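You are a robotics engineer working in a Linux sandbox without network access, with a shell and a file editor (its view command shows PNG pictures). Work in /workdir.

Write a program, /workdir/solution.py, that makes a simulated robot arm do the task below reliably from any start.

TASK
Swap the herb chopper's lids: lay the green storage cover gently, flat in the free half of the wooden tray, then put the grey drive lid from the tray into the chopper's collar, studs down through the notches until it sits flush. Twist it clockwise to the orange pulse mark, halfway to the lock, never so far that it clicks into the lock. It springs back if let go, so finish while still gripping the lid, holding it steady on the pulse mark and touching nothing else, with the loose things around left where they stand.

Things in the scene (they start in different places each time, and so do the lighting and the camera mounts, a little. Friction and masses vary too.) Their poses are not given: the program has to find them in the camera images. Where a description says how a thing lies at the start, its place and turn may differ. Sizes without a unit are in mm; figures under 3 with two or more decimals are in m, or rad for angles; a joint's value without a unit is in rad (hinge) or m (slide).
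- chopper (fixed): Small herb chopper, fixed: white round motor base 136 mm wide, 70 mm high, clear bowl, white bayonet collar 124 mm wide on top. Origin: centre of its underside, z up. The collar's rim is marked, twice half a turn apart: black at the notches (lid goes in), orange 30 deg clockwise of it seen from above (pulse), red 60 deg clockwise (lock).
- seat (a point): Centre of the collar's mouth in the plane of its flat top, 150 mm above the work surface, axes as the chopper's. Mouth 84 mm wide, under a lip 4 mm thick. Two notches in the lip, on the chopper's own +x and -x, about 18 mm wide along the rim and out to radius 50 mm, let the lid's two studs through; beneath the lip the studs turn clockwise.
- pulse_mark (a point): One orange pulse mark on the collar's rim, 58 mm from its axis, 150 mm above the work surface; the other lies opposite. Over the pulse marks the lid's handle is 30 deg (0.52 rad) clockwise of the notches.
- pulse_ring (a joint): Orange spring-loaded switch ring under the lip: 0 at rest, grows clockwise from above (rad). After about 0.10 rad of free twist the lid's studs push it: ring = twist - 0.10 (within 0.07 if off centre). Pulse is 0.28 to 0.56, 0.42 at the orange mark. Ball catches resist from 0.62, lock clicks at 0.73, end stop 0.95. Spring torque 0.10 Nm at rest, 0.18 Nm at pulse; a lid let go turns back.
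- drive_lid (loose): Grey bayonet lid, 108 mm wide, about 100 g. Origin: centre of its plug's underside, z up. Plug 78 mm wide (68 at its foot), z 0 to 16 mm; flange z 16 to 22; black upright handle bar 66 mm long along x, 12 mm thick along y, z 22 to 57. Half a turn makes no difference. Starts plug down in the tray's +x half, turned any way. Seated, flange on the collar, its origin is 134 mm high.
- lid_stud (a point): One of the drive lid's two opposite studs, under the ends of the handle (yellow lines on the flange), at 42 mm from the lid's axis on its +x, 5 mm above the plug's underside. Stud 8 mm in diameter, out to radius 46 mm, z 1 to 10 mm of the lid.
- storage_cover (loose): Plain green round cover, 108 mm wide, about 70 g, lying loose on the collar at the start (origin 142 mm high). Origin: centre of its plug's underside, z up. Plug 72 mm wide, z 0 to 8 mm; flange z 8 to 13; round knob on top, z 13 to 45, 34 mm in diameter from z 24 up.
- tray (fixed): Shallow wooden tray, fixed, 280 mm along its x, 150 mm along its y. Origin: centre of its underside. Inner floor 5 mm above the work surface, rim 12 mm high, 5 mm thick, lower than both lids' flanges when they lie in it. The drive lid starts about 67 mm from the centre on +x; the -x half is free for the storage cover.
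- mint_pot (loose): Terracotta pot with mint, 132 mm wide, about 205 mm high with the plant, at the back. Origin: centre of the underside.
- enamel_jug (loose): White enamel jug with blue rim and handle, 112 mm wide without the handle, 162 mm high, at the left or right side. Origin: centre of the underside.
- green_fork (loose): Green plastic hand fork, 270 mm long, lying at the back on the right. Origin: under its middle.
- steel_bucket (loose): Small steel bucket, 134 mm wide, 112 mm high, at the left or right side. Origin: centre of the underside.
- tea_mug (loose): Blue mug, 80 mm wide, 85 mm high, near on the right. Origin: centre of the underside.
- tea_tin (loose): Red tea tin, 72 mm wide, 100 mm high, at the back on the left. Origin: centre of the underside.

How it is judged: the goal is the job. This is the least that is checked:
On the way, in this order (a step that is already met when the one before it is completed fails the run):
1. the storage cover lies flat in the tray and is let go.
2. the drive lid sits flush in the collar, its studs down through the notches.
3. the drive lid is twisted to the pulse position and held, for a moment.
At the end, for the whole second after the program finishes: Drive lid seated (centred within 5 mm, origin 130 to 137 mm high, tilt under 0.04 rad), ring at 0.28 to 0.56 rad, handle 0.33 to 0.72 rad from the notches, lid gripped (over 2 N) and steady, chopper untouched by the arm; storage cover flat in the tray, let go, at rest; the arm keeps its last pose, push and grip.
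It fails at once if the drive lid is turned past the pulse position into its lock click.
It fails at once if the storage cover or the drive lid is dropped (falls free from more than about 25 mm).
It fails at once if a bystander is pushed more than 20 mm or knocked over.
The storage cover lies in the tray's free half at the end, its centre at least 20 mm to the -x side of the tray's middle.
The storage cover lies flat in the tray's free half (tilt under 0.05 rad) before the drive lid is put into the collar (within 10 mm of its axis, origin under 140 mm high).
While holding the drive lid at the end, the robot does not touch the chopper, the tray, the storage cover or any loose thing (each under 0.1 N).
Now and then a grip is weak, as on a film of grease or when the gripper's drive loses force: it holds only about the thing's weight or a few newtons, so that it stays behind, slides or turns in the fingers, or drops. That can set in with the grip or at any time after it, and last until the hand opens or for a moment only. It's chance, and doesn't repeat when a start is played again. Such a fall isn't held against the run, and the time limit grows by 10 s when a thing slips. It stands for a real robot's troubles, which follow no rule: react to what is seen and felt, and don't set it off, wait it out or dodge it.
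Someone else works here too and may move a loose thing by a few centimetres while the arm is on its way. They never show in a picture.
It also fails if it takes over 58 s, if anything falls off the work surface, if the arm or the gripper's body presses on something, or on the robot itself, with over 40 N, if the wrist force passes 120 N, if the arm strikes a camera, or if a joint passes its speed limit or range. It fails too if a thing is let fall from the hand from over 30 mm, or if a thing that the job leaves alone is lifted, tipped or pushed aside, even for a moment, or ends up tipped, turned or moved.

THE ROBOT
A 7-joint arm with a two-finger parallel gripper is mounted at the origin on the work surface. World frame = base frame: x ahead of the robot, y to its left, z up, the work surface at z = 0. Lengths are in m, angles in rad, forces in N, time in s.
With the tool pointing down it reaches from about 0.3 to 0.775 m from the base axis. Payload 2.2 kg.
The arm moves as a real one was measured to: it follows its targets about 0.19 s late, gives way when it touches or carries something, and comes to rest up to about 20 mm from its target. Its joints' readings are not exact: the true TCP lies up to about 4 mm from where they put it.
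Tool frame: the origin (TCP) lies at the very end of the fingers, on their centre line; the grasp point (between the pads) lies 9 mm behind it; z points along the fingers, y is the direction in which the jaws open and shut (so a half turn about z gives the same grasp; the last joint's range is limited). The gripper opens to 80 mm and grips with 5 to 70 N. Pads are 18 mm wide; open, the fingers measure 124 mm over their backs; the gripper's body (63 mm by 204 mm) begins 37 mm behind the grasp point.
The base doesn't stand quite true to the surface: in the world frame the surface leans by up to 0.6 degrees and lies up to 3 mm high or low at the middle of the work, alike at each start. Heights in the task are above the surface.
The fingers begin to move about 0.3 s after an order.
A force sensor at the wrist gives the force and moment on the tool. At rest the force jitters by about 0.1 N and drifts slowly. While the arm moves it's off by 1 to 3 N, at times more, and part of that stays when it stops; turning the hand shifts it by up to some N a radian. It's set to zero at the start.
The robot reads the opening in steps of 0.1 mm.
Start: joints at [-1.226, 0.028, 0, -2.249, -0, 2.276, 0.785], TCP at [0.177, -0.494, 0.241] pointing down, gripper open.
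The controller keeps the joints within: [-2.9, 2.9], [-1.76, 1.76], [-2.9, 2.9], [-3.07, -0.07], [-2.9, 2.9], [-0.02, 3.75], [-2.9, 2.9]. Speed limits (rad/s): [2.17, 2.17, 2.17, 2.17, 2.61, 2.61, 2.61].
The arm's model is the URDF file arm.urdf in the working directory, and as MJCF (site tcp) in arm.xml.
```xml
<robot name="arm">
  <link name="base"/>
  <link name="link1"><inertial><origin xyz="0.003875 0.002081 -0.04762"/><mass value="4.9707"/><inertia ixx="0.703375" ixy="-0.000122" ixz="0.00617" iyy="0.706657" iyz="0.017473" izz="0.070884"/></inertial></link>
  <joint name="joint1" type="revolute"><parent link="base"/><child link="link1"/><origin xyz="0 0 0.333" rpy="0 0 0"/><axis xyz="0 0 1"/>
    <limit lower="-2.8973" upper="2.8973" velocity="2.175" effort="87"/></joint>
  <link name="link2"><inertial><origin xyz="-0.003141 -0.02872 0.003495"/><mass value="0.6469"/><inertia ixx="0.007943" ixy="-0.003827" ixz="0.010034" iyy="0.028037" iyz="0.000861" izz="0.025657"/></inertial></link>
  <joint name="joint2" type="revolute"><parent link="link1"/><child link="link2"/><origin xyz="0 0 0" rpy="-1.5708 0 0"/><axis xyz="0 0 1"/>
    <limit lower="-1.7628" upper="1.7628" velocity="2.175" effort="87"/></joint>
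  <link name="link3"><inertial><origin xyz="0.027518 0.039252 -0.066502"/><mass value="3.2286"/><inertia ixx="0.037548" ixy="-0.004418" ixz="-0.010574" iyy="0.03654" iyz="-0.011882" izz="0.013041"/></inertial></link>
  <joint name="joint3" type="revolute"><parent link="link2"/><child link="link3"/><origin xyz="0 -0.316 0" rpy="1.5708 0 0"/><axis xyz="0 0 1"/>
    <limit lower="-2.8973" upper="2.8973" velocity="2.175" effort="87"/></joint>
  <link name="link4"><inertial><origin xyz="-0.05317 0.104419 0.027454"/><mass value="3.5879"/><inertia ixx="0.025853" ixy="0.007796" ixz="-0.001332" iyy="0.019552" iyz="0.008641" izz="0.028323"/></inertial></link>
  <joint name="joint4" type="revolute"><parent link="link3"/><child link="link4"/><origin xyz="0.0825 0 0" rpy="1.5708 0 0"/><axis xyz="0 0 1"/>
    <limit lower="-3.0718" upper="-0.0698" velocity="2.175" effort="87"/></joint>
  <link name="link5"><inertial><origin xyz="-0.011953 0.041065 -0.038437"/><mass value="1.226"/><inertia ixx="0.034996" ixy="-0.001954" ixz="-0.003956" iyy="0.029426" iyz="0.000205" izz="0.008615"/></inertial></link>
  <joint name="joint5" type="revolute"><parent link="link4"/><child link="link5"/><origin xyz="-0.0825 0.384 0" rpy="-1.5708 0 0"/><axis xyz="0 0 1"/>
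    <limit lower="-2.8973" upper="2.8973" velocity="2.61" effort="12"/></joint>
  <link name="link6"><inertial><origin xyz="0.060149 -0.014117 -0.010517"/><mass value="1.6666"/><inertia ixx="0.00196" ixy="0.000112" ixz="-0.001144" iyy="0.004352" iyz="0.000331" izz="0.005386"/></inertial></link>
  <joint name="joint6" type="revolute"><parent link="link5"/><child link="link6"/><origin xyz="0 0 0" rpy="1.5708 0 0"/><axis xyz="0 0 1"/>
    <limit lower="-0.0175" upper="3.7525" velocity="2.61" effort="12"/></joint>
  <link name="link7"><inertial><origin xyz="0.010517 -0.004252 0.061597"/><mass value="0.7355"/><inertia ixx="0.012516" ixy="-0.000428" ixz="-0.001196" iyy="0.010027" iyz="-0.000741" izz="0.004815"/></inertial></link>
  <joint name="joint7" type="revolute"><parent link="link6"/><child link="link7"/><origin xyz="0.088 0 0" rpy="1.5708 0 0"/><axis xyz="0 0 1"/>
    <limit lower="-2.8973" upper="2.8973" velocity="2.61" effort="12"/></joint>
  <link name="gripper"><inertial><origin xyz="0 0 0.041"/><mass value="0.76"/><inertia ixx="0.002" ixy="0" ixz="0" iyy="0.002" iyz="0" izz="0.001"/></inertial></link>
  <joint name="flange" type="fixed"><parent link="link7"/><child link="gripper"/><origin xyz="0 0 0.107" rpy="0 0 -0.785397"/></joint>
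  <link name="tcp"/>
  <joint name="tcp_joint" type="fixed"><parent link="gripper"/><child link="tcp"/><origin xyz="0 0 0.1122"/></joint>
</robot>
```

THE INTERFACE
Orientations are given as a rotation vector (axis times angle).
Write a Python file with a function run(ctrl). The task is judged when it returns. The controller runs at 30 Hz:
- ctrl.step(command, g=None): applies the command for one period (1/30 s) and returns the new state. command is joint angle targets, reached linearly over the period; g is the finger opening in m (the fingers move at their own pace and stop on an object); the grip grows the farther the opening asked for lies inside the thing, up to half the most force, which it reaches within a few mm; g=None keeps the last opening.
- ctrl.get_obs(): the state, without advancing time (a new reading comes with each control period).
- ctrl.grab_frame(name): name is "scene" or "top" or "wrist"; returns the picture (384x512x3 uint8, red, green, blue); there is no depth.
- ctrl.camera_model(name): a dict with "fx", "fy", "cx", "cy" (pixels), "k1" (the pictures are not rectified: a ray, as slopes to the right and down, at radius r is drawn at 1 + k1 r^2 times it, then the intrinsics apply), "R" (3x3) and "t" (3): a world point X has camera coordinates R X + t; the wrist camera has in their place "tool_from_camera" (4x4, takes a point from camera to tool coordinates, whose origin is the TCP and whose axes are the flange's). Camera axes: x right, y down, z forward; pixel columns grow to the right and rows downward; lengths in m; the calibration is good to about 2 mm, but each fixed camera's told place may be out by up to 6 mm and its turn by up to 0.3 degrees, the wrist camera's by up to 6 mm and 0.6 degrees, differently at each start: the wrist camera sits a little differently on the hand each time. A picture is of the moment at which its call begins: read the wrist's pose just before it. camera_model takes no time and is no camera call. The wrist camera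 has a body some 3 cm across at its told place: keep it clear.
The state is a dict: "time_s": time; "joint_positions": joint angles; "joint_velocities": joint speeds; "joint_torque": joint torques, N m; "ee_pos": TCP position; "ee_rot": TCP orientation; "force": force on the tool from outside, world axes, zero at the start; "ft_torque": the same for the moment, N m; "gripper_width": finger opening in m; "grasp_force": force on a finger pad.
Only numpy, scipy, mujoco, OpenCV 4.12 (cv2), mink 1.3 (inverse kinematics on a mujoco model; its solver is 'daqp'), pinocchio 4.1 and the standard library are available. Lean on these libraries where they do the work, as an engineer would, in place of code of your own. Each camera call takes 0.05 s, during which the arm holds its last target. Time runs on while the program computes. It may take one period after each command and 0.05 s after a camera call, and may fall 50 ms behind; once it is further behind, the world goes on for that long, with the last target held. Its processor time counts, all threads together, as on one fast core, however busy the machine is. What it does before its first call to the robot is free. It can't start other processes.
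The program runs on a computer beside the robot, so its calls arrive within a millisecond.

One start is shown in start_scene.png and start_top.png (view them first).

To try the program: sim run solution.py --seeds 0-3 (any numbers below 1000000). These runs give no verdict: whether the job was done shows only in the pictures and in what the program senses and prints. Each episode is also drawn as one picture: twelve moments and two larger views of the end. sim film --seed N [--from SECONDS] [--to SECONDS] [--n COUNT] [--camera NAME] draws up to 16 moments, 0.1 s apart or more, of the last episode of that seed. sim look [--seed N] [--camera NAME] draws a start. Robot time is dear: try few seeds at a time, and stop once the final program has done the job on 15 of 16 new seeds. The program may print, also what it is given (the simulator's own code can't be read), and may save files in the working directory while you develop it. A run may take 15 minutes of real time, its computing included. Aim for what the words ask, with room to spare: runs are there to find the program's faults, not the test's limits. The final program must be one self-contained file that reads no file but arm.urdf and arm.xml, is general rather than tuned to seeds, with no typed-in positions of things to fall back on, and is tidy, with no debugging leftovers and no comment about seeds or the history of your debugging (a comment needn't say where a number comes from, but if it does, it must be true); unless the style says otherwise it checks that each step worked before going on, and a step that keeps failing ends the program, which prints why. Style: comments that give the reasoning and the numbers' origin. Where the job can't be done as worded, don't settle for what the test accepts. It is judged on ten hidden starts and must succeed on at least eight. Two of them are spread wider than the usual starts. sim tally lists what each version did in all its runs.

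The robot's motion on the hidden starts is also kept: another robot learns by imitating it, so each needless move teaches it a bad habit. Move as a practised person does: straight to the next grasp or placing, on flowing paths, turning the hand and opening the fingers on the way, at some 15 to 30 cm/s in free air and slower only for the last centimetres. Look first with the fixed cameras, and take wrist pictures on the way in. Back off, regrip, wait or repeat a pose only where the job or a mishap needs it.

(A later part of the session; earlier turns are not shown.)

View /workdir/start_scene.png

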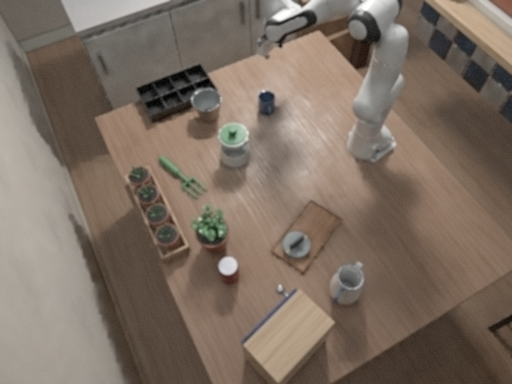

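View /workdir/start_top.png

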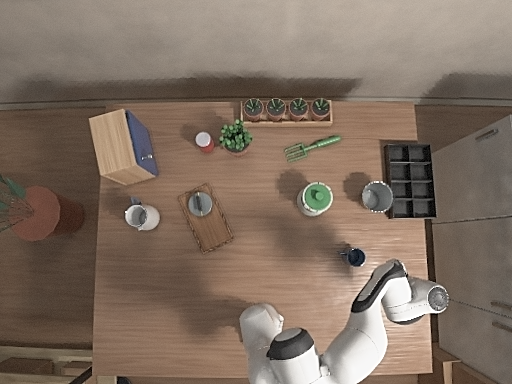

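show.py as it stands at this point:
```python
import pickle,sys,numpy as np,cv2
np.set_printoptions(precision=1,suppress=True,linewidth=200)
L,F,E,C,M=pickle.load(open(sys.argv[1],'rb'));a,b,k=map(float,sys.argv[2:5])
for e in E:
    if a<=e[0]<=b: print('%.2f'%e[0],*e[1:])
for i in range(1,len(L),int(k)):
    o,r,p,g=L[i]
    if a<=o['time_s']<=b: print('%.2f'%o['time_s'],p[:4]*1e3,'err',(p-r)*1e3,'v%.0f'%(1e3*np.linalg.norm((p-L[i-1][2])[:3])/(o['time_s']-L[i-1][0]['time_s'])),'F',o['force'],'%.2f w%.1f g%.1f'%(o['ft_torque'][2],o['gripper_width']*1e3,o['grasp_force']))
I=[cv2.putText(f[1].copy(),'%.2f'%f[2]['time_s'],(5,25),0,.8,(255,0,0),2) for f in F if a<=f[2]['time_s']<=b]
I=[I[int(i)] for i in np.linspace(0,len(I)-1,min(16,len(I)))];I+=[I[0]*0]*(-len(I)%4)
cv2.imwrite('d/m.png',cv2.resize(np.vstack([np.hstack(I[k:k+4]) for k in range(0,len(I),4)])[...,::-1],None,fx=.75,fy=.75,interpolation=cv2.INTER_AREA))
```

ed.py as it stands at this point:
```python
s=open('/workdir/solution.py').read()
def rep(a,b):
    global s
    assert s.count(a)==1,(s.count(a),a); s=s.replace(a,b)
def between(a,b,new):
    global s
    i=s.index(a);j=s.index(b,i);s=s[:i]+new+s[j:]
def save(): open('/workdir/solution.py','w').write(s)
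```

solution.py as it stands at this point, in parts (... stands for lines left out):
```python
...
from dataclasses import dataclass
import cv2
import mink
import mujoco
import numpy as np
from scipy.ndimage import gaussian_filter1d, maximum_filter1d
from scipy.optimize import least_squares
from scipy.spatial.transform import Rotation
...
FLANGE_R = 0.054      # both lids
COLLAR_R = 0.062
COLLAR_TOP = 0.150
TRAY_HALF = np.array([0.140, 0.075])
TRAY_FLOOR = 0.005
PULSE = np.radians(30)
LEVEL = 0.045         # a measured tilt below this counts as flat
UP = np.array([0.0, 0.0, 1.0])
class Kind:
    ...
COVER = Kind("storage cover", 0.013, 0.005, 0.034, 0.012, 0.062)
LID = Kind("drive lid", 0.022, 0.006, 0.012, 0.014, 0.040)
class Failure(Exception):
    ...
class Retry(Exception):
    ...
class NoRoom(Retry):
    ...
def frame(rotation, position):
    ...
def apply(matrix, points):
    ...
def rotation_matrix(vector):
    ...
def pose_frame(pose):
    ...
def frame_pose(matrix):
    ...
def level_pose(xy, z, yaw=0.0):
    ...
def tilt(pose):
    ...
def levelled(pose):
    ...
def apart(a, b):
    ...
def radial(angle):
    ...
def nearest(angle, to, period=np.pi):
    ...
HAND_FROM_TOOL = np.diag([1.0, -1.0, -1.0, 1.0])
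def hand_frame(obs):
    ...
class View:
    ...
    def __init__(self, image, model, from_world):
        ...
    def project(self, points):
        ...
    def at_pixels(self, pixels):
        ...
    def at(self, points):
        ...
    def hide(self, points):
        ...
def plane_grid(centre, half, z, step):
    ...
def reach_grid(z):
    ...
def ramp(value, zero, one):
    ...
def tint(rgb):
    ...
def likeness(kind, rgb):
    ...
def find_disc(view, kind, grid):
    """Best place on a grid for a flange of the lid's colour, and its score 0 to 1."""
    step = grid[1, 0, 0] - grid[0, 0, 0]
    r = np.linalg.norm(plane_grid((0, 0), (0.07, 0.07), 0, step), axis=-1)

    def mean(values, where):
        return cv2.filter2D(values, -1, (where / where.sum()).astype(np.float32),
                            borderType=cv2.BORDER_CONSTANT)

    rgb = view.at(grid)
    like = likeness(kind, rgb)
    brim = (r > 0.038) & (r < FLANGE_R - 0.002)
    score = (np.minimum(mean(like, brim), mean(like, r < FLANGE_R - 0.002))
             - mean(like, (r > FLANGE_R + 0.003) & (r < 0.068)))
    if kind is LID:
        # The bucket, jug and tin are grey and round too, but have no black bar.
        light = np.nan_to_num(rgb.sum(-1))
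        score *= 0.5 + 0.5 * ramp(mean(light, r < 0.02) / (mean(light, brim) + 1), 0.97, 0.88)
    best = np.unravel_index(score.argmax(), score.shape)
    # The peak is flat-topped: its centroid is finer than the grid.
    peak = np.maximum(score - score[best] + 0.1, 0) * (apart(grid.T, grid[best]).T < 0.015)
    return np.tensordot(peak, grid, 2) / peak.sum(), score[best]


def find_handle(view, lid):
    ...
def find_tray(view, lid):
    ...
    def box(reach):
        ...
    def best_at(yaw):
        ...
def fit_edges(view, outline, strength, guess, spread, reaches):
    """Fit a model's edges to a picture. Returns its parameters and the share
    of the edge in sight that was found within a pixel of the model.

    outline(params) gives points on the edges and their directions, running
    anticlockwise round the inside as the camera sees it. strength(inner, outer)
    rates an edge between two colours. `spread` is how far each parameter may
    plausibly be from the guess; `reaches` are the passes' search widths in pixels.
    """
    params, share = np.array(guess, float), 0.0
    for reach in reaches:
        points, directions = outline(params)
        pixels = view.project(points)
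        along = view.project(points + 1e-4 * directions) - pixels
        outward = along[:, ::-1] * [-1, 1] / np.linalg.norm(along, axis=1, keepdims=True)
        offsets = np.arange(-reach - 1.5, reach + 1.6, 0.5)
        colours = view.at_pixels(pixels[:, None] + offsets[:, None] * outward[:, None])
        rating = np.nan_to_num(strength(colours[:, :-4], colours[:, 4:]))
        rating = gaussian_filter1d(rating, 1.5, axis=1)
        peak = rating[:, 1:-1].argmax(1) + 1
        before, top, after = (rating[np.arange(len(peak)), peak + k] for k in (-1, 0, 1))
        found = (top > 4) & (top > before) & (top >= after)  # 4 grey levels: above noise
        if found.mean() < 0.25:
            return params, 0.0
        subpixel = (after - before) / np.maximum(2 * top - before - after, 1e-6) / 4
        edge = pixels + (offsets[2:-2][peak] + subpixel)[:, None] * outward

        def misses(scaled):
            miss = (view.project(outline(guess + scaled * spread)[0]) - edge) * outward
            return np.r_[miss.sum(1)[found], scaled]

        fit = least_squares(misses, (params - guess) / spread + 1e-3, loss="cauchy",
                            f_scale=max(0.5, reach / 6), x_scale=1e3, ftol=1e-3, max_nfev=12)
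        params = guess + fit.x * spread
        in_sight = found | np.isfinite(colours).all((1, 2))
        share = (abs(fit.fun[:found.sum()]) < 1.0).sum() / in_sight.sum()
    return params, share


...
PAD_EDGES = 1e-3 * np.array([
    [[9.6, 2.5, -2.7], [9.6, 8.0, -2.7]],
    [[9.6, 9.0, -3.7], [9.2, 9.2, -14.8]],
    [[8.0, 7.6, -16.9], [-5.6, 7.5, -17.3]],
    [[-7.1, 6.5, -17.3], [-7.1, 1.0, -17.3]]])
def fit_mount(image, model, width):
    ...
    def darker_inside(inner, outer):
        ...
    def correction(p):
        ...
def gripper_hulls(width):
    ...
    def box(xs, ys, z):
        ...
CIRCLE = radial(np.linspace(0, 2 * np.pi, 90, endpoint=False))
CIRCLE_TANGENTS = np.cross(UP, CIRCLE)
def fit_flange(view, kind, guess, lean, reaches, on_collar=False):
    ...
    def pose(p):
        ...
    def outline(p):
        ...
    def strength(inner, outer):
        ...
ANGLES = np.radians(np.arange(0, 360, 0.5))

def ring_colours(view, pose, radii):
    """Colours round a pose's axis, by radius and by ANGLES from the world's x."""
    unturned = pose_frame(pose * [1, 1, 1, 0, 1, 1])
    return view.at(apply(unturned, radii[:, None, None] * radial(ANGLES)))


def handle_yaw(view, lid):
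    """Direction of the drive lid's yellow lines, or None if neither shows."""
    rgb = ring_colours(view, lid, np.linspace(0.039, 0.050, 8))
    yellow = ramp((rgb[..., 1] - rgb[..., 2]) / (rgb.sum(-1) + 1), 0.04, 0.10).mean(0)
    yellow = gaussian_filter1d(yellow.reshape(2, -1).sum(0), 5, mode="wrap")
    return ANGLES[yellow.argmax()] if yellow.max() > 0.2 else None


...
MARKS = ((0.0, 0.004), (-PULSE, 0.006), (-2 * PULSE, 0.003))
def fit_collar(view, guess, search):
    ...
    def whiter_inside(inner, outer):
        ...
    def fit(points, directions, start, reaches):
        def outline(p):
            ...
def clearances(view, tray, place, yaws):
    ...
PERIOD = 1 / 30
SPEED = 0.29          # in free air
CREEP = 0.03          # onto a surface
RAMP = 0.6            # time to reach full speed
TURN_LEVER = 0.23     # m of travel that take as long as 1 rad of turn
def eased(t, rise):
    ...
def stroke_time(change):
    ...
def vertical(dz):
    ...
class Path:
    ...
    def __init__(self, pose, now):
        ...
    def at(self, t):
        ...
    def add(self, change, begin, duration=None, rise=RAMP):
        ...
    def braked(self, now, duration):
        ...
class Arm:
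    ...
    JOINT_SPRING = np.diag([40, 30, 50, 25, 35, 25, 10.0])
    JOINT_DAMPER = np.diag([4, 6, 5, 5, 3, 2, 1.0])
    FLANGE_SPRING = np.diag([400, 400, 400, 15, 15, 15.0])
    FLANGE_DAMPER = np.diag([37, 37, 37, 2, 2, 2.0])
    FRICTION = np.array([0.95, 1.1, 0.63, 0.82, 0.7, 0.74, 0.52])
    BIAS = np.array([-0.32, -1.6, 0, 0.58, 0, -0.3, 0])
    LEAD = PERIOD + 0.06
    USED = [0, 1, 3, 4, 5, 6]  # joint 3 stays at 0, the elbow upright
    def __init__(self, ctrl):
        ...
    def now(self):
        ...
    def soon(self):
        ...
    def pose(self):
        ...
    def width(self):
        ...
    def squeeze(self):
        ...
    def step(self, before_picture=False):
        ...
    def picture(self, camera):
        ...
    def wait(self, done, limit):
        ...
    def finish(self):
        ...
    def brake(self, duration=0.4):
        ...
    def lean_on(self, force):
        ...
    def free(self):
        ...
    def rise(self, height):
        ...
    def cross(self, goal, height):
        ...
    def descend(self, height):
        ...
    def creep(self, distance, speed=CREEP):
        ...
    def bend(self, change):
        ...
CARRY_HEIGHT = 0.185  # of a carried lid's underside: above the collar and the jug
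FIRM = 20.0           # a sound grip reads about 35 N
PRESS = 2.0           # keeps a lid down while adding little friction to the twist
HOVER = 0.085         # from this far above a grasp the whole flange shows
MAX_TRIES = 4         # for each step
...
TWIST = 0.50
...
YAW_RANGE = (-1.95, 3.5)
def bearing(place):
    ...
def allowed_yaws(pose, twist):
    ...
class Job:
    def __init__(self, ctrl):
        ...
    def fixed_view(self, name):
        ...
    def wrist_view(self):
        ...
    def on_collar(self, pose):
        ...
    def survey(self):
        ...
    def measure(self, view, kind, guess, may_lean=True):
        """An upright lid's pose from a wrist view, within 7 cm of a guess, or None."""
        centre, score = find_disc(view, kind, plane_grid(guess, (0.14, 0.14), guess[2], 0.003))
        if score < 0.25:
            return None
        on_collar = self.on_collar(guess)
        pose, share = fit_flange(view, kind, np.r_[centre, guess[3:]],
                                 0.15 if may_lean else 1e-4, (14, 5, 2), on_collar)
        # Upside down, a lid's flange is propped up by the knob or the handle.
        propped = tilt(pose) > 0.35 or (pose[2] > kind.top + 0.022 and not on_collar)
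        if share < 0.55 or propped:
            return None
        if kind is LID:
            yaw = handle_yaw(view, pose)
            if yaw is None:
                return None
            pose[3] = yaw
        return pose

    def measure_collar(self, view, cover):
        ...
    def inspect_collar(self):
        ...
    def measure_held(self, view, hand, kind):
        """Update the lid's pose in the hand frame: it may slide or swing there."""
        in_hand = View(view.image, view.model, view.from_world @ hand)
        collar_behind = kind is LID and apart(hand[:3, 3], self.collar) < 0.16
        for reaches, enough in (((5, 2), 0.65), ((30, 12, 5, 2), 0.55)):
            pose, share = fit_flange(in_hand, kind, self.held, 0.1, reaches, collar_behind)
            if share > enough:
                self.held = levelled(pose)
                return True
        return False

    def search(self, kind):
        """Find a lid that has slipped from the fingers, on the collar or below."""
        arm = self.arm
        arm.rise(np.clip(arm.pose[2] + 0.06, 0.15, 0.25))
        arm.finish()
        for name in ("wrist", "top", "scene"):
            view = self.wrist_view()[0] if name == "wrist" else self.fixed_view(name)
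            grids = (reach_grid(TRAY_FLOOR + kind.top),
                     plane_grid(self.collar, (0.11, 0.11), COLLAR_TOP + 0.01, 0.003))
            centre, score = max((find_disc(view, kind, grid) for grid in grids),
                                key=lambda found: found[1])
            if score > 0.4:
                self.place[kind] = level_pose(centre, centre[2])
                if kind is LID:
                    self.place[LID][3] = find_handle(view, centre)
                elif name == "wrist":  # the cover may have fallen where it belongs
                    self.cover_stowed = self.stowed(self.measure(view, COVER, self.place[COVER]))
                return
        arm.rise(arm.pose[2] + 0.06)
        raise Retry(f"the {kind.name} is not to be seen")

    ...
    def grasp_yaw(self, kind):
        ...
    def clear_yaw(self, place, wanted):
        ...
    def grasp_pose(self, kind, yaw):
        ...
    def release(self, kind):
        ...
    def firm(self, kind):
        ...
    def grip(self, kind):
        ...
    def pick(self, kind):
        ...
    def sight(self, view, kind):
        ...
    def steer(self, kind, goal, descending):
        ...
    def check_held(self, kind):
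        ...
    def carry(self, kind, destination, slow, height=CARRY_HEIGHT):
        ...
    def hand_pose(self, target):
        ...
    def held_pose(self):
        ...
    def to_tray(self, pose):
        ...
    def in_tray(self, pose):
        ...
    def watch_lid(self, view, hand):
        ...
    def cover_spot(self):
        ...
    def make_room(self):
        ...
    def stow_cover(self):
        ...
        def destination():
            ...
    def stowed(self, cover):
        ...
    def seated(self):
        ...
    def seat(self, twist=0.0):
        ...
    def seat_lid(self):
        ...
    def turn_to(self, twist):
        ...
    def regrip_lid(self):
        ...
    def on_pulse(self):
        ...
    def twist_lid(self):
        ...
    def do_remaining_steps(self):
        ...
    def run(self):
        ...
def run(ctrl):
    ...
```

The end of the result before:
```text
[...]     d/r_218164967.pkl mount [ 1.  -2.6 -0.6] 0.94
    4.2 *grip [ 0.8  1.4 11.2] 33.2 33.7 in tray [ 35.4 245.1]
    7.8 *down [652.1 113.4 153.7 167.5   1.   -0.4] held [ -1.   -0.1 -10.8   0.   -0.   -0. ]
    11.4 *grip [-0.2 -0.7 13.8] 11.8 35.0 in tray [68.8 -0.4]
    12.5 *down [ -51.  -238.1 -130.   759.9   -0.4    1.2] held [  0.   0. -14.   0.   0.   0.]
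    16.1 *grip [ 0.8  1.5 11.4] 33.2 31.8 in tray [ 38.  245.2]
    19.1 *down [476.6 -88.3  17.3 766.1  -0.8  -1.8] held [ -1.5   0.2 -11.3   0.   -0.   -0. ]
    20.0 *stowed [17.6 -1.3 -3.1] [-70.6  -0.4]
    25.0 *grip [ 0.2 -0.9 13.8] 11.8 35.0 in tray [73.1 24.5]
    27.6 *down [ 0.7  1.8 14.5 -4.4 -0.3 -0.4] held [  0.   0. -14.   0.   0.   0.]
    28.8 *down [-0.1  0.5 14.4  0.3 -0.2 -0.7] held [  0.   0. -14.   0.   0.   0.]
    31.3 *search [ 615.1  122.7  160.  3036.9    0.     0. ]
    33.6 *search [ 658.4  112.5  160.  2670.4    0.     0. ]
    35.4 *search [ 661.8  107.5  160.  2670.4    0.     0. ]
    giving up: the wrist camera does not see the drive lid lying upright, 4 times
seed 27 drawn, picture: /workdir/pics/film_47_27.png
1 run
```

```bash
cd /workdir; python show.py d/r_218164967.pkl 21 36 1000; python show.py d/r_218164967.pkl 23.5 25.2 4 | cut -c1-140 | grep err; python show.py d/r_218164967.pkl 21 34 1000 >/dev/null
```

View /workdir/d/m.png

```text
23.00 meas drive lid [ 600.7 -128.3   27.2  750.5  -12.8   -5.7]
23.25 meas drive lid [ 602.3 -127.3   27.4  759.2   -0.5  -14.2]
23.50 meas drive lid [ 602.6 -127.1   26.8  759.2   -5.   -11.9]
23.75 meas drive lid [ 602.5 -126.4   26.3  759.2   -7.   -11. ]
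24.00 meas drive lid [ 602.  -126.    26.4  759.2  -15.9  -13.1]
24.22 meas drive lid None
25.02 *grip [ 0.2 -0.9 13.8] 11.8 35.0 in tray [73.1 24.5]
25.60 held [  0.   0. -14.   0.   0.   0.] False
26.02 held [  0.   0. -14.   0.   0.   0.] False
26.40 held [  0.   0. -14.   0.   0.   0.] False
26.78 held [  0.   0. -14.   0.   0.   0.] False
27.17 held [  0.   0. -14.   0.   0.   0.] False
27.63 *down [ 0.7  1.8 14.5 -4.4 -0.3 -0.4] held [  0.   0. -14.   0.   0.   0.]
27.72 held [  0.   0. -14.   0.   0.   0.] False
28.30 held [  0.   0. -14.   0.   0.   0.] False
28.83 *down [-0.1  0.5 14.4  0.3 -0.2 -0.7] held [  0.   0. -14.   0.   0.   0.]
28.92 held [  0.   0. -14.   0.   0.   0.] False
30.03 meas drive lid None
30.28 meas drive lid None
30.53 meas drive lid None
30.78 meas drive lid None
31.33 *search [ 615.1  122.7  160.  3036.9    0.     0. ]
31.42 meas drive lid None
31.67 meas drive lid None
31.92 meas drive lid [ 628.5  118.4  169.7 2879.8   22.4   77.4]
32.17 meas drive lid None
32.42 meas drive lid None
32.67 meas drive lid None
33.62 *search [ 658.4  112.5  160.  2670.4    0.     0. ]
33.70 meas drive lid None
33.95 meas drive lid None
34.20 meas drive lid None
34.45 meas drive lid None
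34.70 meas drive lid None
34.95 meas drive lid None
35.43 *search [ 661.8  107.5  160.  2670.4    0.     0. ]
35.52 meas drive lid None
35.77 meas drive lid None
23.53 [ 621.1 -103.2  228.9  748.4] err [-1.7 -0.1  3.2  2.5 -0.3 -1.2] v153 F [-0.3  0.4  2.2] 0.02 w40.6 g0.0
23.67 [ 622.2 -107.9  199.2  763.7] err [-0.2 -0.7  3.4  4.8 -0.1  0.5] v252 F [0.1 0.8 1.3] 0.01 w40.0 g0.0
23.85 [ 622.4 -108.3  144.8  763.6] err [-0.2 -1.2  1.7  4.4 -0.4  0.5] v311 F [ 0.1  1.8 -1.3] 0.01 w40.0 g0.0
24.03 [ 622.  -108.2   94.8  763.7] err [-0.6 -1.6  1.   4.4 -0.7 -0.2] v253 F [ 0.4 -0.1 -1.4] 0.00 w40.0 g0.0
24.17 [ 621.5 -108.1   69.4  763.8] err [-1.  -1.8 -0.1  4.6 -1.  -1.2] v151 F [-0.5  1.3 -1. ] 0.01 w40.0 g0.0
24.35 [ 621.5 -107.7   51.8  762.8] err [-0.5 -1.8 -1.3  3.5 -1.  -1. ] v74 F [-0.1  0.9  0.5] 0.00 w40.0 g0.0
24.48 [ 622.  -107.5   44.   763.1] err [-0.  -1.5 -0.6  3.9 -1.  -0.9] v50 F [-0.   0.5  0.3] 0.01 w40.0 g0.0
24.62 [ 622.1 -107.2   40.3  763. ] err [ 0.1 -1.3 -0.2  3.8 -1.1 -1. ] v11 F [-0.7  0.5 -0.3] -0.00 w40.0 g0.0
24.75 [ 622.2 -106.9   40.3  762.4] err [ 0.1 -1.  -0.1  3.2 -1.  -0.9] v2 F [-0.2  0.4  0.6] -0.00 w36.6 g0.0
24.88 [ 622.2 -106.9   40.3  762.5] err [ 0.1 -0.9 -0.2  3.3 -1.1 -0.9] v2 F [-0.5  0.5 -0. ] 0.01 w24.3 g0.0
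25.02 [ 622.2 -106.8   40.3  762.4] err [ 0.2 -0.9 -0.2  3.2 -1.  -0.9] v1 F [0.  0.4 1.4] 0.10 w11.8 g35.0
25.15 [ 622.2 -106.9   40.3  762.1] err [ 0.2 -0.9 -0.2  2.9 -1.1 -1. ] v0 F [-0.1  0.4  1.1] 0.02 w11.8 g35.0
```

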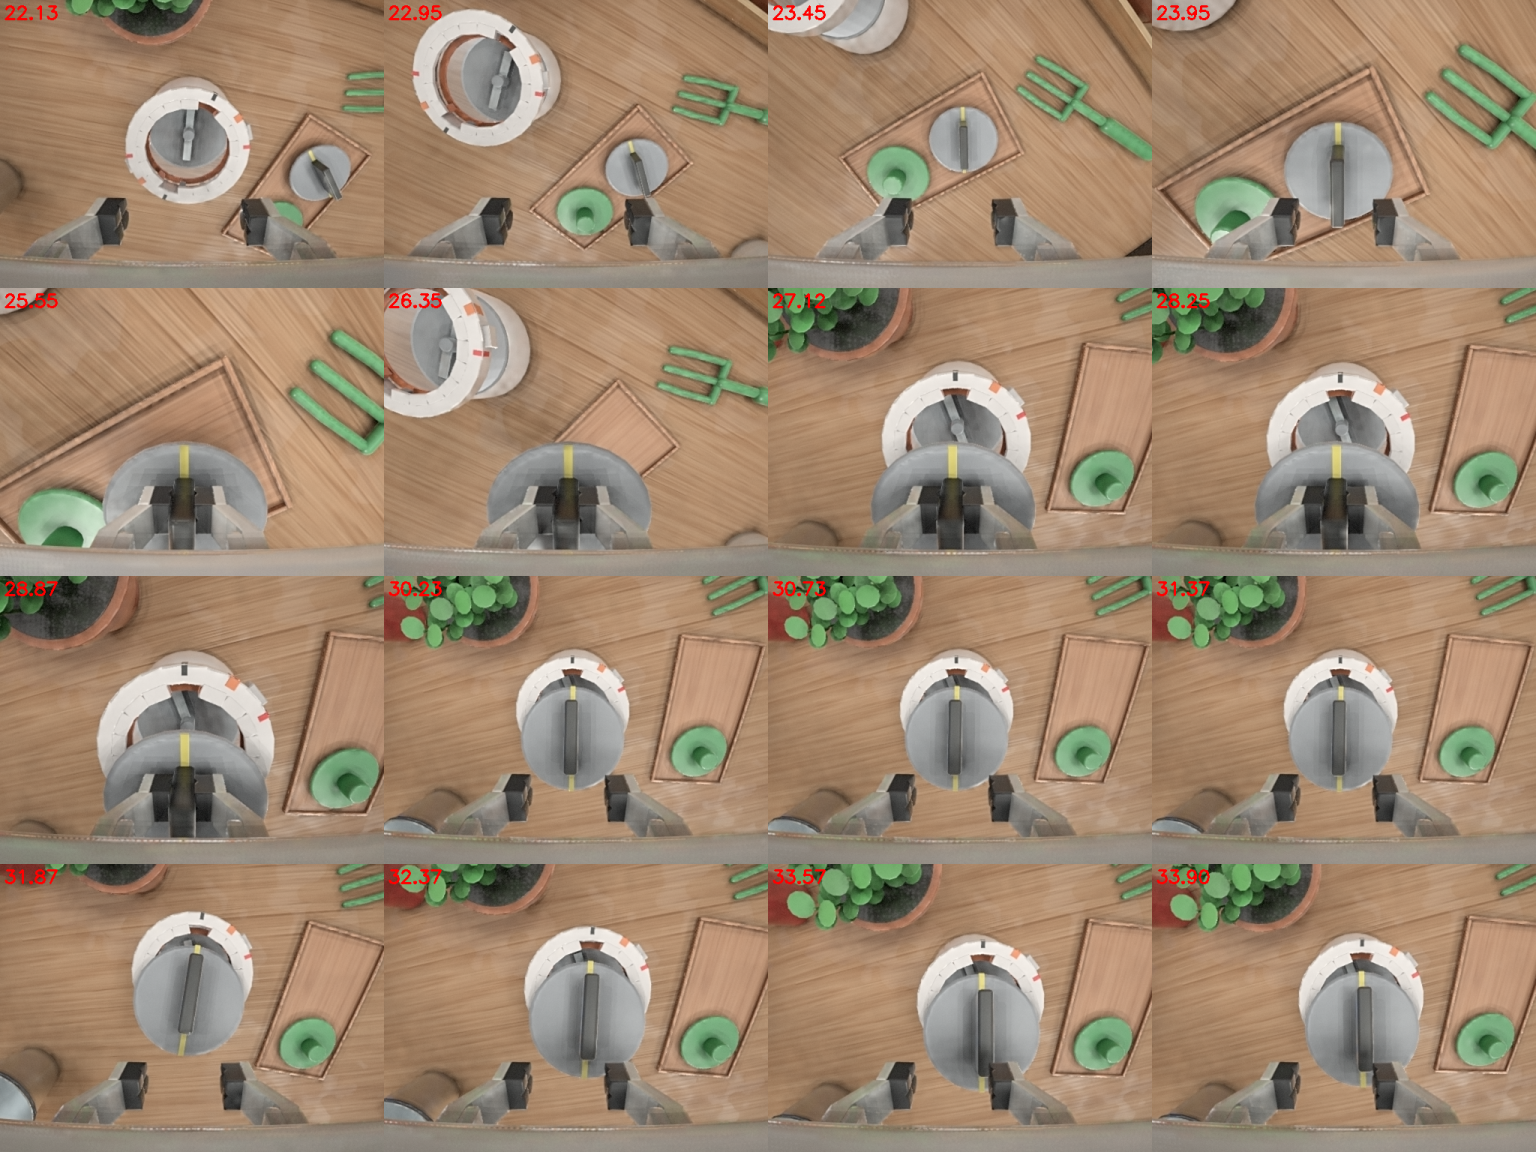

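```bash
cd /workdir; python - <<'E'
from ed import *
rep("    like = likeness(kind, rgb)\n","    like = likeness(kind, rgb)\n    like[np.isnan(rgb[..., 0])] = 0.5  # what is hidden counts neither way\n")
rep('''def handle_yaw(view, lid):''','''def yellowness(rgb):
    green, warm = tint(rgb)
    return ramp(green + warm, 0.05, 0.10) * ramp(green, -0.09, -0.06)


def centre_from_line(view, guess):
    """Rough centre of the drive lid from one of its yellow lines, or None. Unlike
    its grey disc, this works against the white collar and when half hidden."""
    grid = plane_grid(guess, (0.12, 0.12), guess[2], 0.0015)
    rgb = view.at(grid)
    line = (yellowness(rgb) > 0.5) & (cv2.blur(likeness(LID, rgb), (11, 11)) > 0.3)
    count, labels, stats, _ = cv2.connectedComponentsWithStats(line.astype(np.uint8))
    if count < 2 or stats[1:, cv2.CC_STAT_AREA].max() < 15:
        return None
    points = grid[labels == 1 + stats[1:, cv2.CC_STAT_AREA].argmax()]
    middle = points.mean(0)
    axis = np.linalg.svd(points - middle, full_matrices=False)[2][0]
    # The line runs from the black handle out to the flange's edge.
    beyond = np.linspace(0.02, 0.04, 5)[None, :, None] * axis
    if np.nansum(view.at(middle + beyond)) < np.nansum(view.at(middle - beyond)):
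        axis = -axis
    return middle + (((points - middle) @ axis).max() - FLANGE_R) * axis


def locate(view, kind, guess, lean, on_collar):
    """Pose of a lid that is within some 7 cm of a guess, or None."""
    def rough_centres():
        if kind is LID:
            yield centre_from_line(view, guess)
        centre, score = find_disc(view, kind, plane_grid(guess, (0.14, 0.14), guess[2], 0.003))
        if score > 0.25:
            yield centre

    for centre in rough_centres():
        if centre is not None:
            pose, share = fit_flange(view, kind, np.r_[centre, guess[3:]], lean, (14, 5, 2), on_collar)
            if share > 0.55:
                return pose
    return None


def handle_yaw(view, lid):''')
rep("ramp((rgb[..., 1] - rgb[..., 2]) / (rgb.sum(-1) + 1), 0.04, 0.10).mean(0)","yellowness(rgb).mean(0)")
between('''        """An upright lid's pose''',"        if kind is LID:\n            yaw = handle_yaw(view, pose)",'''        """An upright lid's pose from a wrist view, or None."""
        on_collar = self.on_collar(guess)
        pose = locate(view, kind, guess, 0.15 if may_lean else 1e-4, on_collar)
        # Upside down, a lid's flange is propped up by the knob or the handle.
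        if pose is None or tilt(pose) > 0.35 or (pose[2] > kind.top + 0.022 and not on_collar):
            return None
''')
between("        for reaches, enough in","    def search",'''        for reaches, enough in (((5, 2), 0.65), ((30, 12, 5, 2), 0.55)):
            pose, share = fit_flange(in_hand, kind, self.held, 0.1, reaches, collar_behind)
            if share > enough:
                break
        else:
            pose = locate(in_hand, kind, self.held, 0.1, collar_behind)
        if pose is not None:
            self.held = levelled(pose)

''')
rep("if found.mean() < 0.25:","if found.mean() < 0.2:")
save()
E
cat > t11.py <<'E'
from solution import *
import pickle,glob,time
np.set_printoptions(precision=1,suppress=True,linewidth=200)
def mk(im,o,C,M,hand=False):
    H=np.eye(4) if hand else hand_frame(o);v=View(im,C['wrist'],np.linalg.inv(H@HAND_FROM_TOOL@M))
    for h in gripper_hulls(o['gripper_width']): v.hide(apply(H,h))
    return v
L,F,E,C,M=pickle.load(open('d/r_218164967.pkl','rb'))
for n,im,o in F:
    t=o['time_s']
    if t>24 and n=='wrist':
        h=25<t<29;g=level_pose((0,0),-.014) if h else level_pose((.622,-.106),.026) if t<25 else level_pose((.65,.113),.16)
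        t0=time.time();p=locate(mk(im,o,C,M,h),LID,g,.15,t>27);print(round(t,2),None if p is None else p*1e3,round(time.time()-t0,3))
S=[]
for f in sorted(glob.glob('d/r_*')):
    L,F,E,C,M=pickle.load(open(f,'rb'));r=[]
    for e in E:
        if e[1]=='meas' and e[2]=='drive lid' and e[3] is not None:
            n,im,o=min(F,key=lambda x:abs(x[2]['time_s']+.05-e[0]));v=mk(im,o,C,M);g=e[3]/1e3
            if apart(o['ee_pos'],g)>.06: continue
            c=centre_from_line(v,g);p=locate(v,LID,g*[1,1,1,1,0,0],1e-4,g[2]>.1)
            rgb=ring_colours(v,g,np.linspace(.039,.05,8));y=gaussian_filter1d(yellowness(rgb).mean(0).reshape(2,-1).sum(0),5,mode='wrap').max();gr,wa=tint(rgb);k=np.nanargmax(gr+wa)
            r.append((99 if c is None else apart(c,g)*1e3,99 if p is None else apart(p,g)*1e3,-y*100,gr.flat[k]*1e3,(gr+wa).flat[k]*1e3))
    if r: print(f,np.max(r,0))
E
python t11.py
```

```text
24.17 [ 601.9 -125.6   25.7    0.    41.9  -64.2] 0.02
25.55 [-28.    0.2 -15.    0.  -17.4 -67.3] 0.018
25.97 [-28.    0.2 -14.5   0.   -9.2 -57.4] 0.018
26.35 [-28.    0.2 -14.7   0.  -12.9 -57.7] 0.017
26.73 [-28.1   0.  -14.8   0.   -5.2 -64.2] 0.018
27.12 [ -28.3    0.3  -17.2    0.     0.2 -100. ] 0.019
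27.67 [ -28.2    0.2  -16.9    0.    -3.6 -127.1] 0.019
28.25 [ -28.2    0.3  -17.7    0.     8.7 -112.3] 0.018
28.87 [  9.7  -0.5 -18.2   0.   15.3  -5. ] 0.026
29.98 None 0.029
30.23 None 0.043
30.48 None 0.04
30.73 None 0.042
31.28 None 0.036
31.37 None 0.041
31.62 None 0.026
31.87 [628.6 118.4 169.6   0.   23.4  82.7] 0.021
32.12 [629.4 117.1 170.7   0.   77.4  63. ] 0.019
32.37 None 0.03
32.62 None 0.027
33.57 None 0.03
33.65 None 0.033
33.9 None 0.027
34.15 None 0.043
34.4 None 0.042
34.65 None 0.04
34.9 None 0.038
35.38 None 0.041
35.47 None 0.039
35.72 None 0.04
35.97 None 0.038
36.22 None 0.04
d/r_188513503.pkl [  1.6   0.1 -78.4 -41.2 134.3]
d/r_188596738.pkl [  1.7   0.3 -81.7 -27.  156.6]
d/r_188599071.pkl [  2.1   0.1 -81.2 -18.8 132. ]
d/r_188600108.pkl [ 89.    0.1 -78.2 -48.3 130.6]
d/r_188603839.pkl [  1.6   0.4 -82.3 -40.8 146.5]
d/r_188620833.pkl [  1.8   0.2 -84.3 -45.  149.7]
d/r_188622701.pkl [  2.    0.2 -83.1 -46.1 140. ]
d/r_188665289.pkl [  1.7   0.3 -81.7 -27.  156.6]
d/r_188692365.pkl [  1.7   0.1 -86.3 -13.8 151.3]
d/r_188693571.pkl [  1.8   0.3 -82.5 -29.3 139.5]
d/r_188701642.pkl [  1.7   0.3 -84.5 -23.  142.7]
d/r_188708979.pkl [  1.1   0.2 -77.5 -48.7 128.3]
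d/r_188722784.pkl [  2.4   0.1 -81.2 -21.5 137.7]
d/r_188730030.pkl [  1.6   0.7 -83.6 -11.3 146.8]
d/r_188730852.pkl [  0.6   0.  -76.2 -36.1 123.1]
d/r_188736914.pkl [  1.8   0.1 -81.8 -43.6 133.3]
d/r_188771142.pkl [  1.7   0.3 -81.7 -27.  156.6]
d/r_215901396.pkl [  1.2   0.2 -78.5 -35.9 132.3]
d/r_215968218.pkl [  2.9   0.2 -80.7 -22.7 146.9]
d/r_215992477.pkl [  1.8   0.3 -81.5 -41.6 143.3]
d/r_217409698.pkl [  2.2   0.5 -82.4 -12.2 142.2]
d/r_217443687.pkl [  1.8   0.3 -78.6 -23.9 143.5]
d/r_217468267.pkl [  1.5   0.4 -82.3 -37.1 146.8]
d/r_217501709.pkl [  2.7   0.2 -81.9 -34.4 136.9]
d/r_217532192.pkl [  1.    0.2 -78.  -50.9 133.1]
d/r_217571228.pkl [  2.6   0.5 -87.2  -8.5 154.2]
d/r_218066392.pkl [  4.    0.  -86.1  -5.9 157.2]
d/r_218107138.pkl [  2.9   0.  -82.3 -11.7 148. ]
d/r_218164967.pkl [  3.8   0.8 -76.3 -15.  154.2]
```

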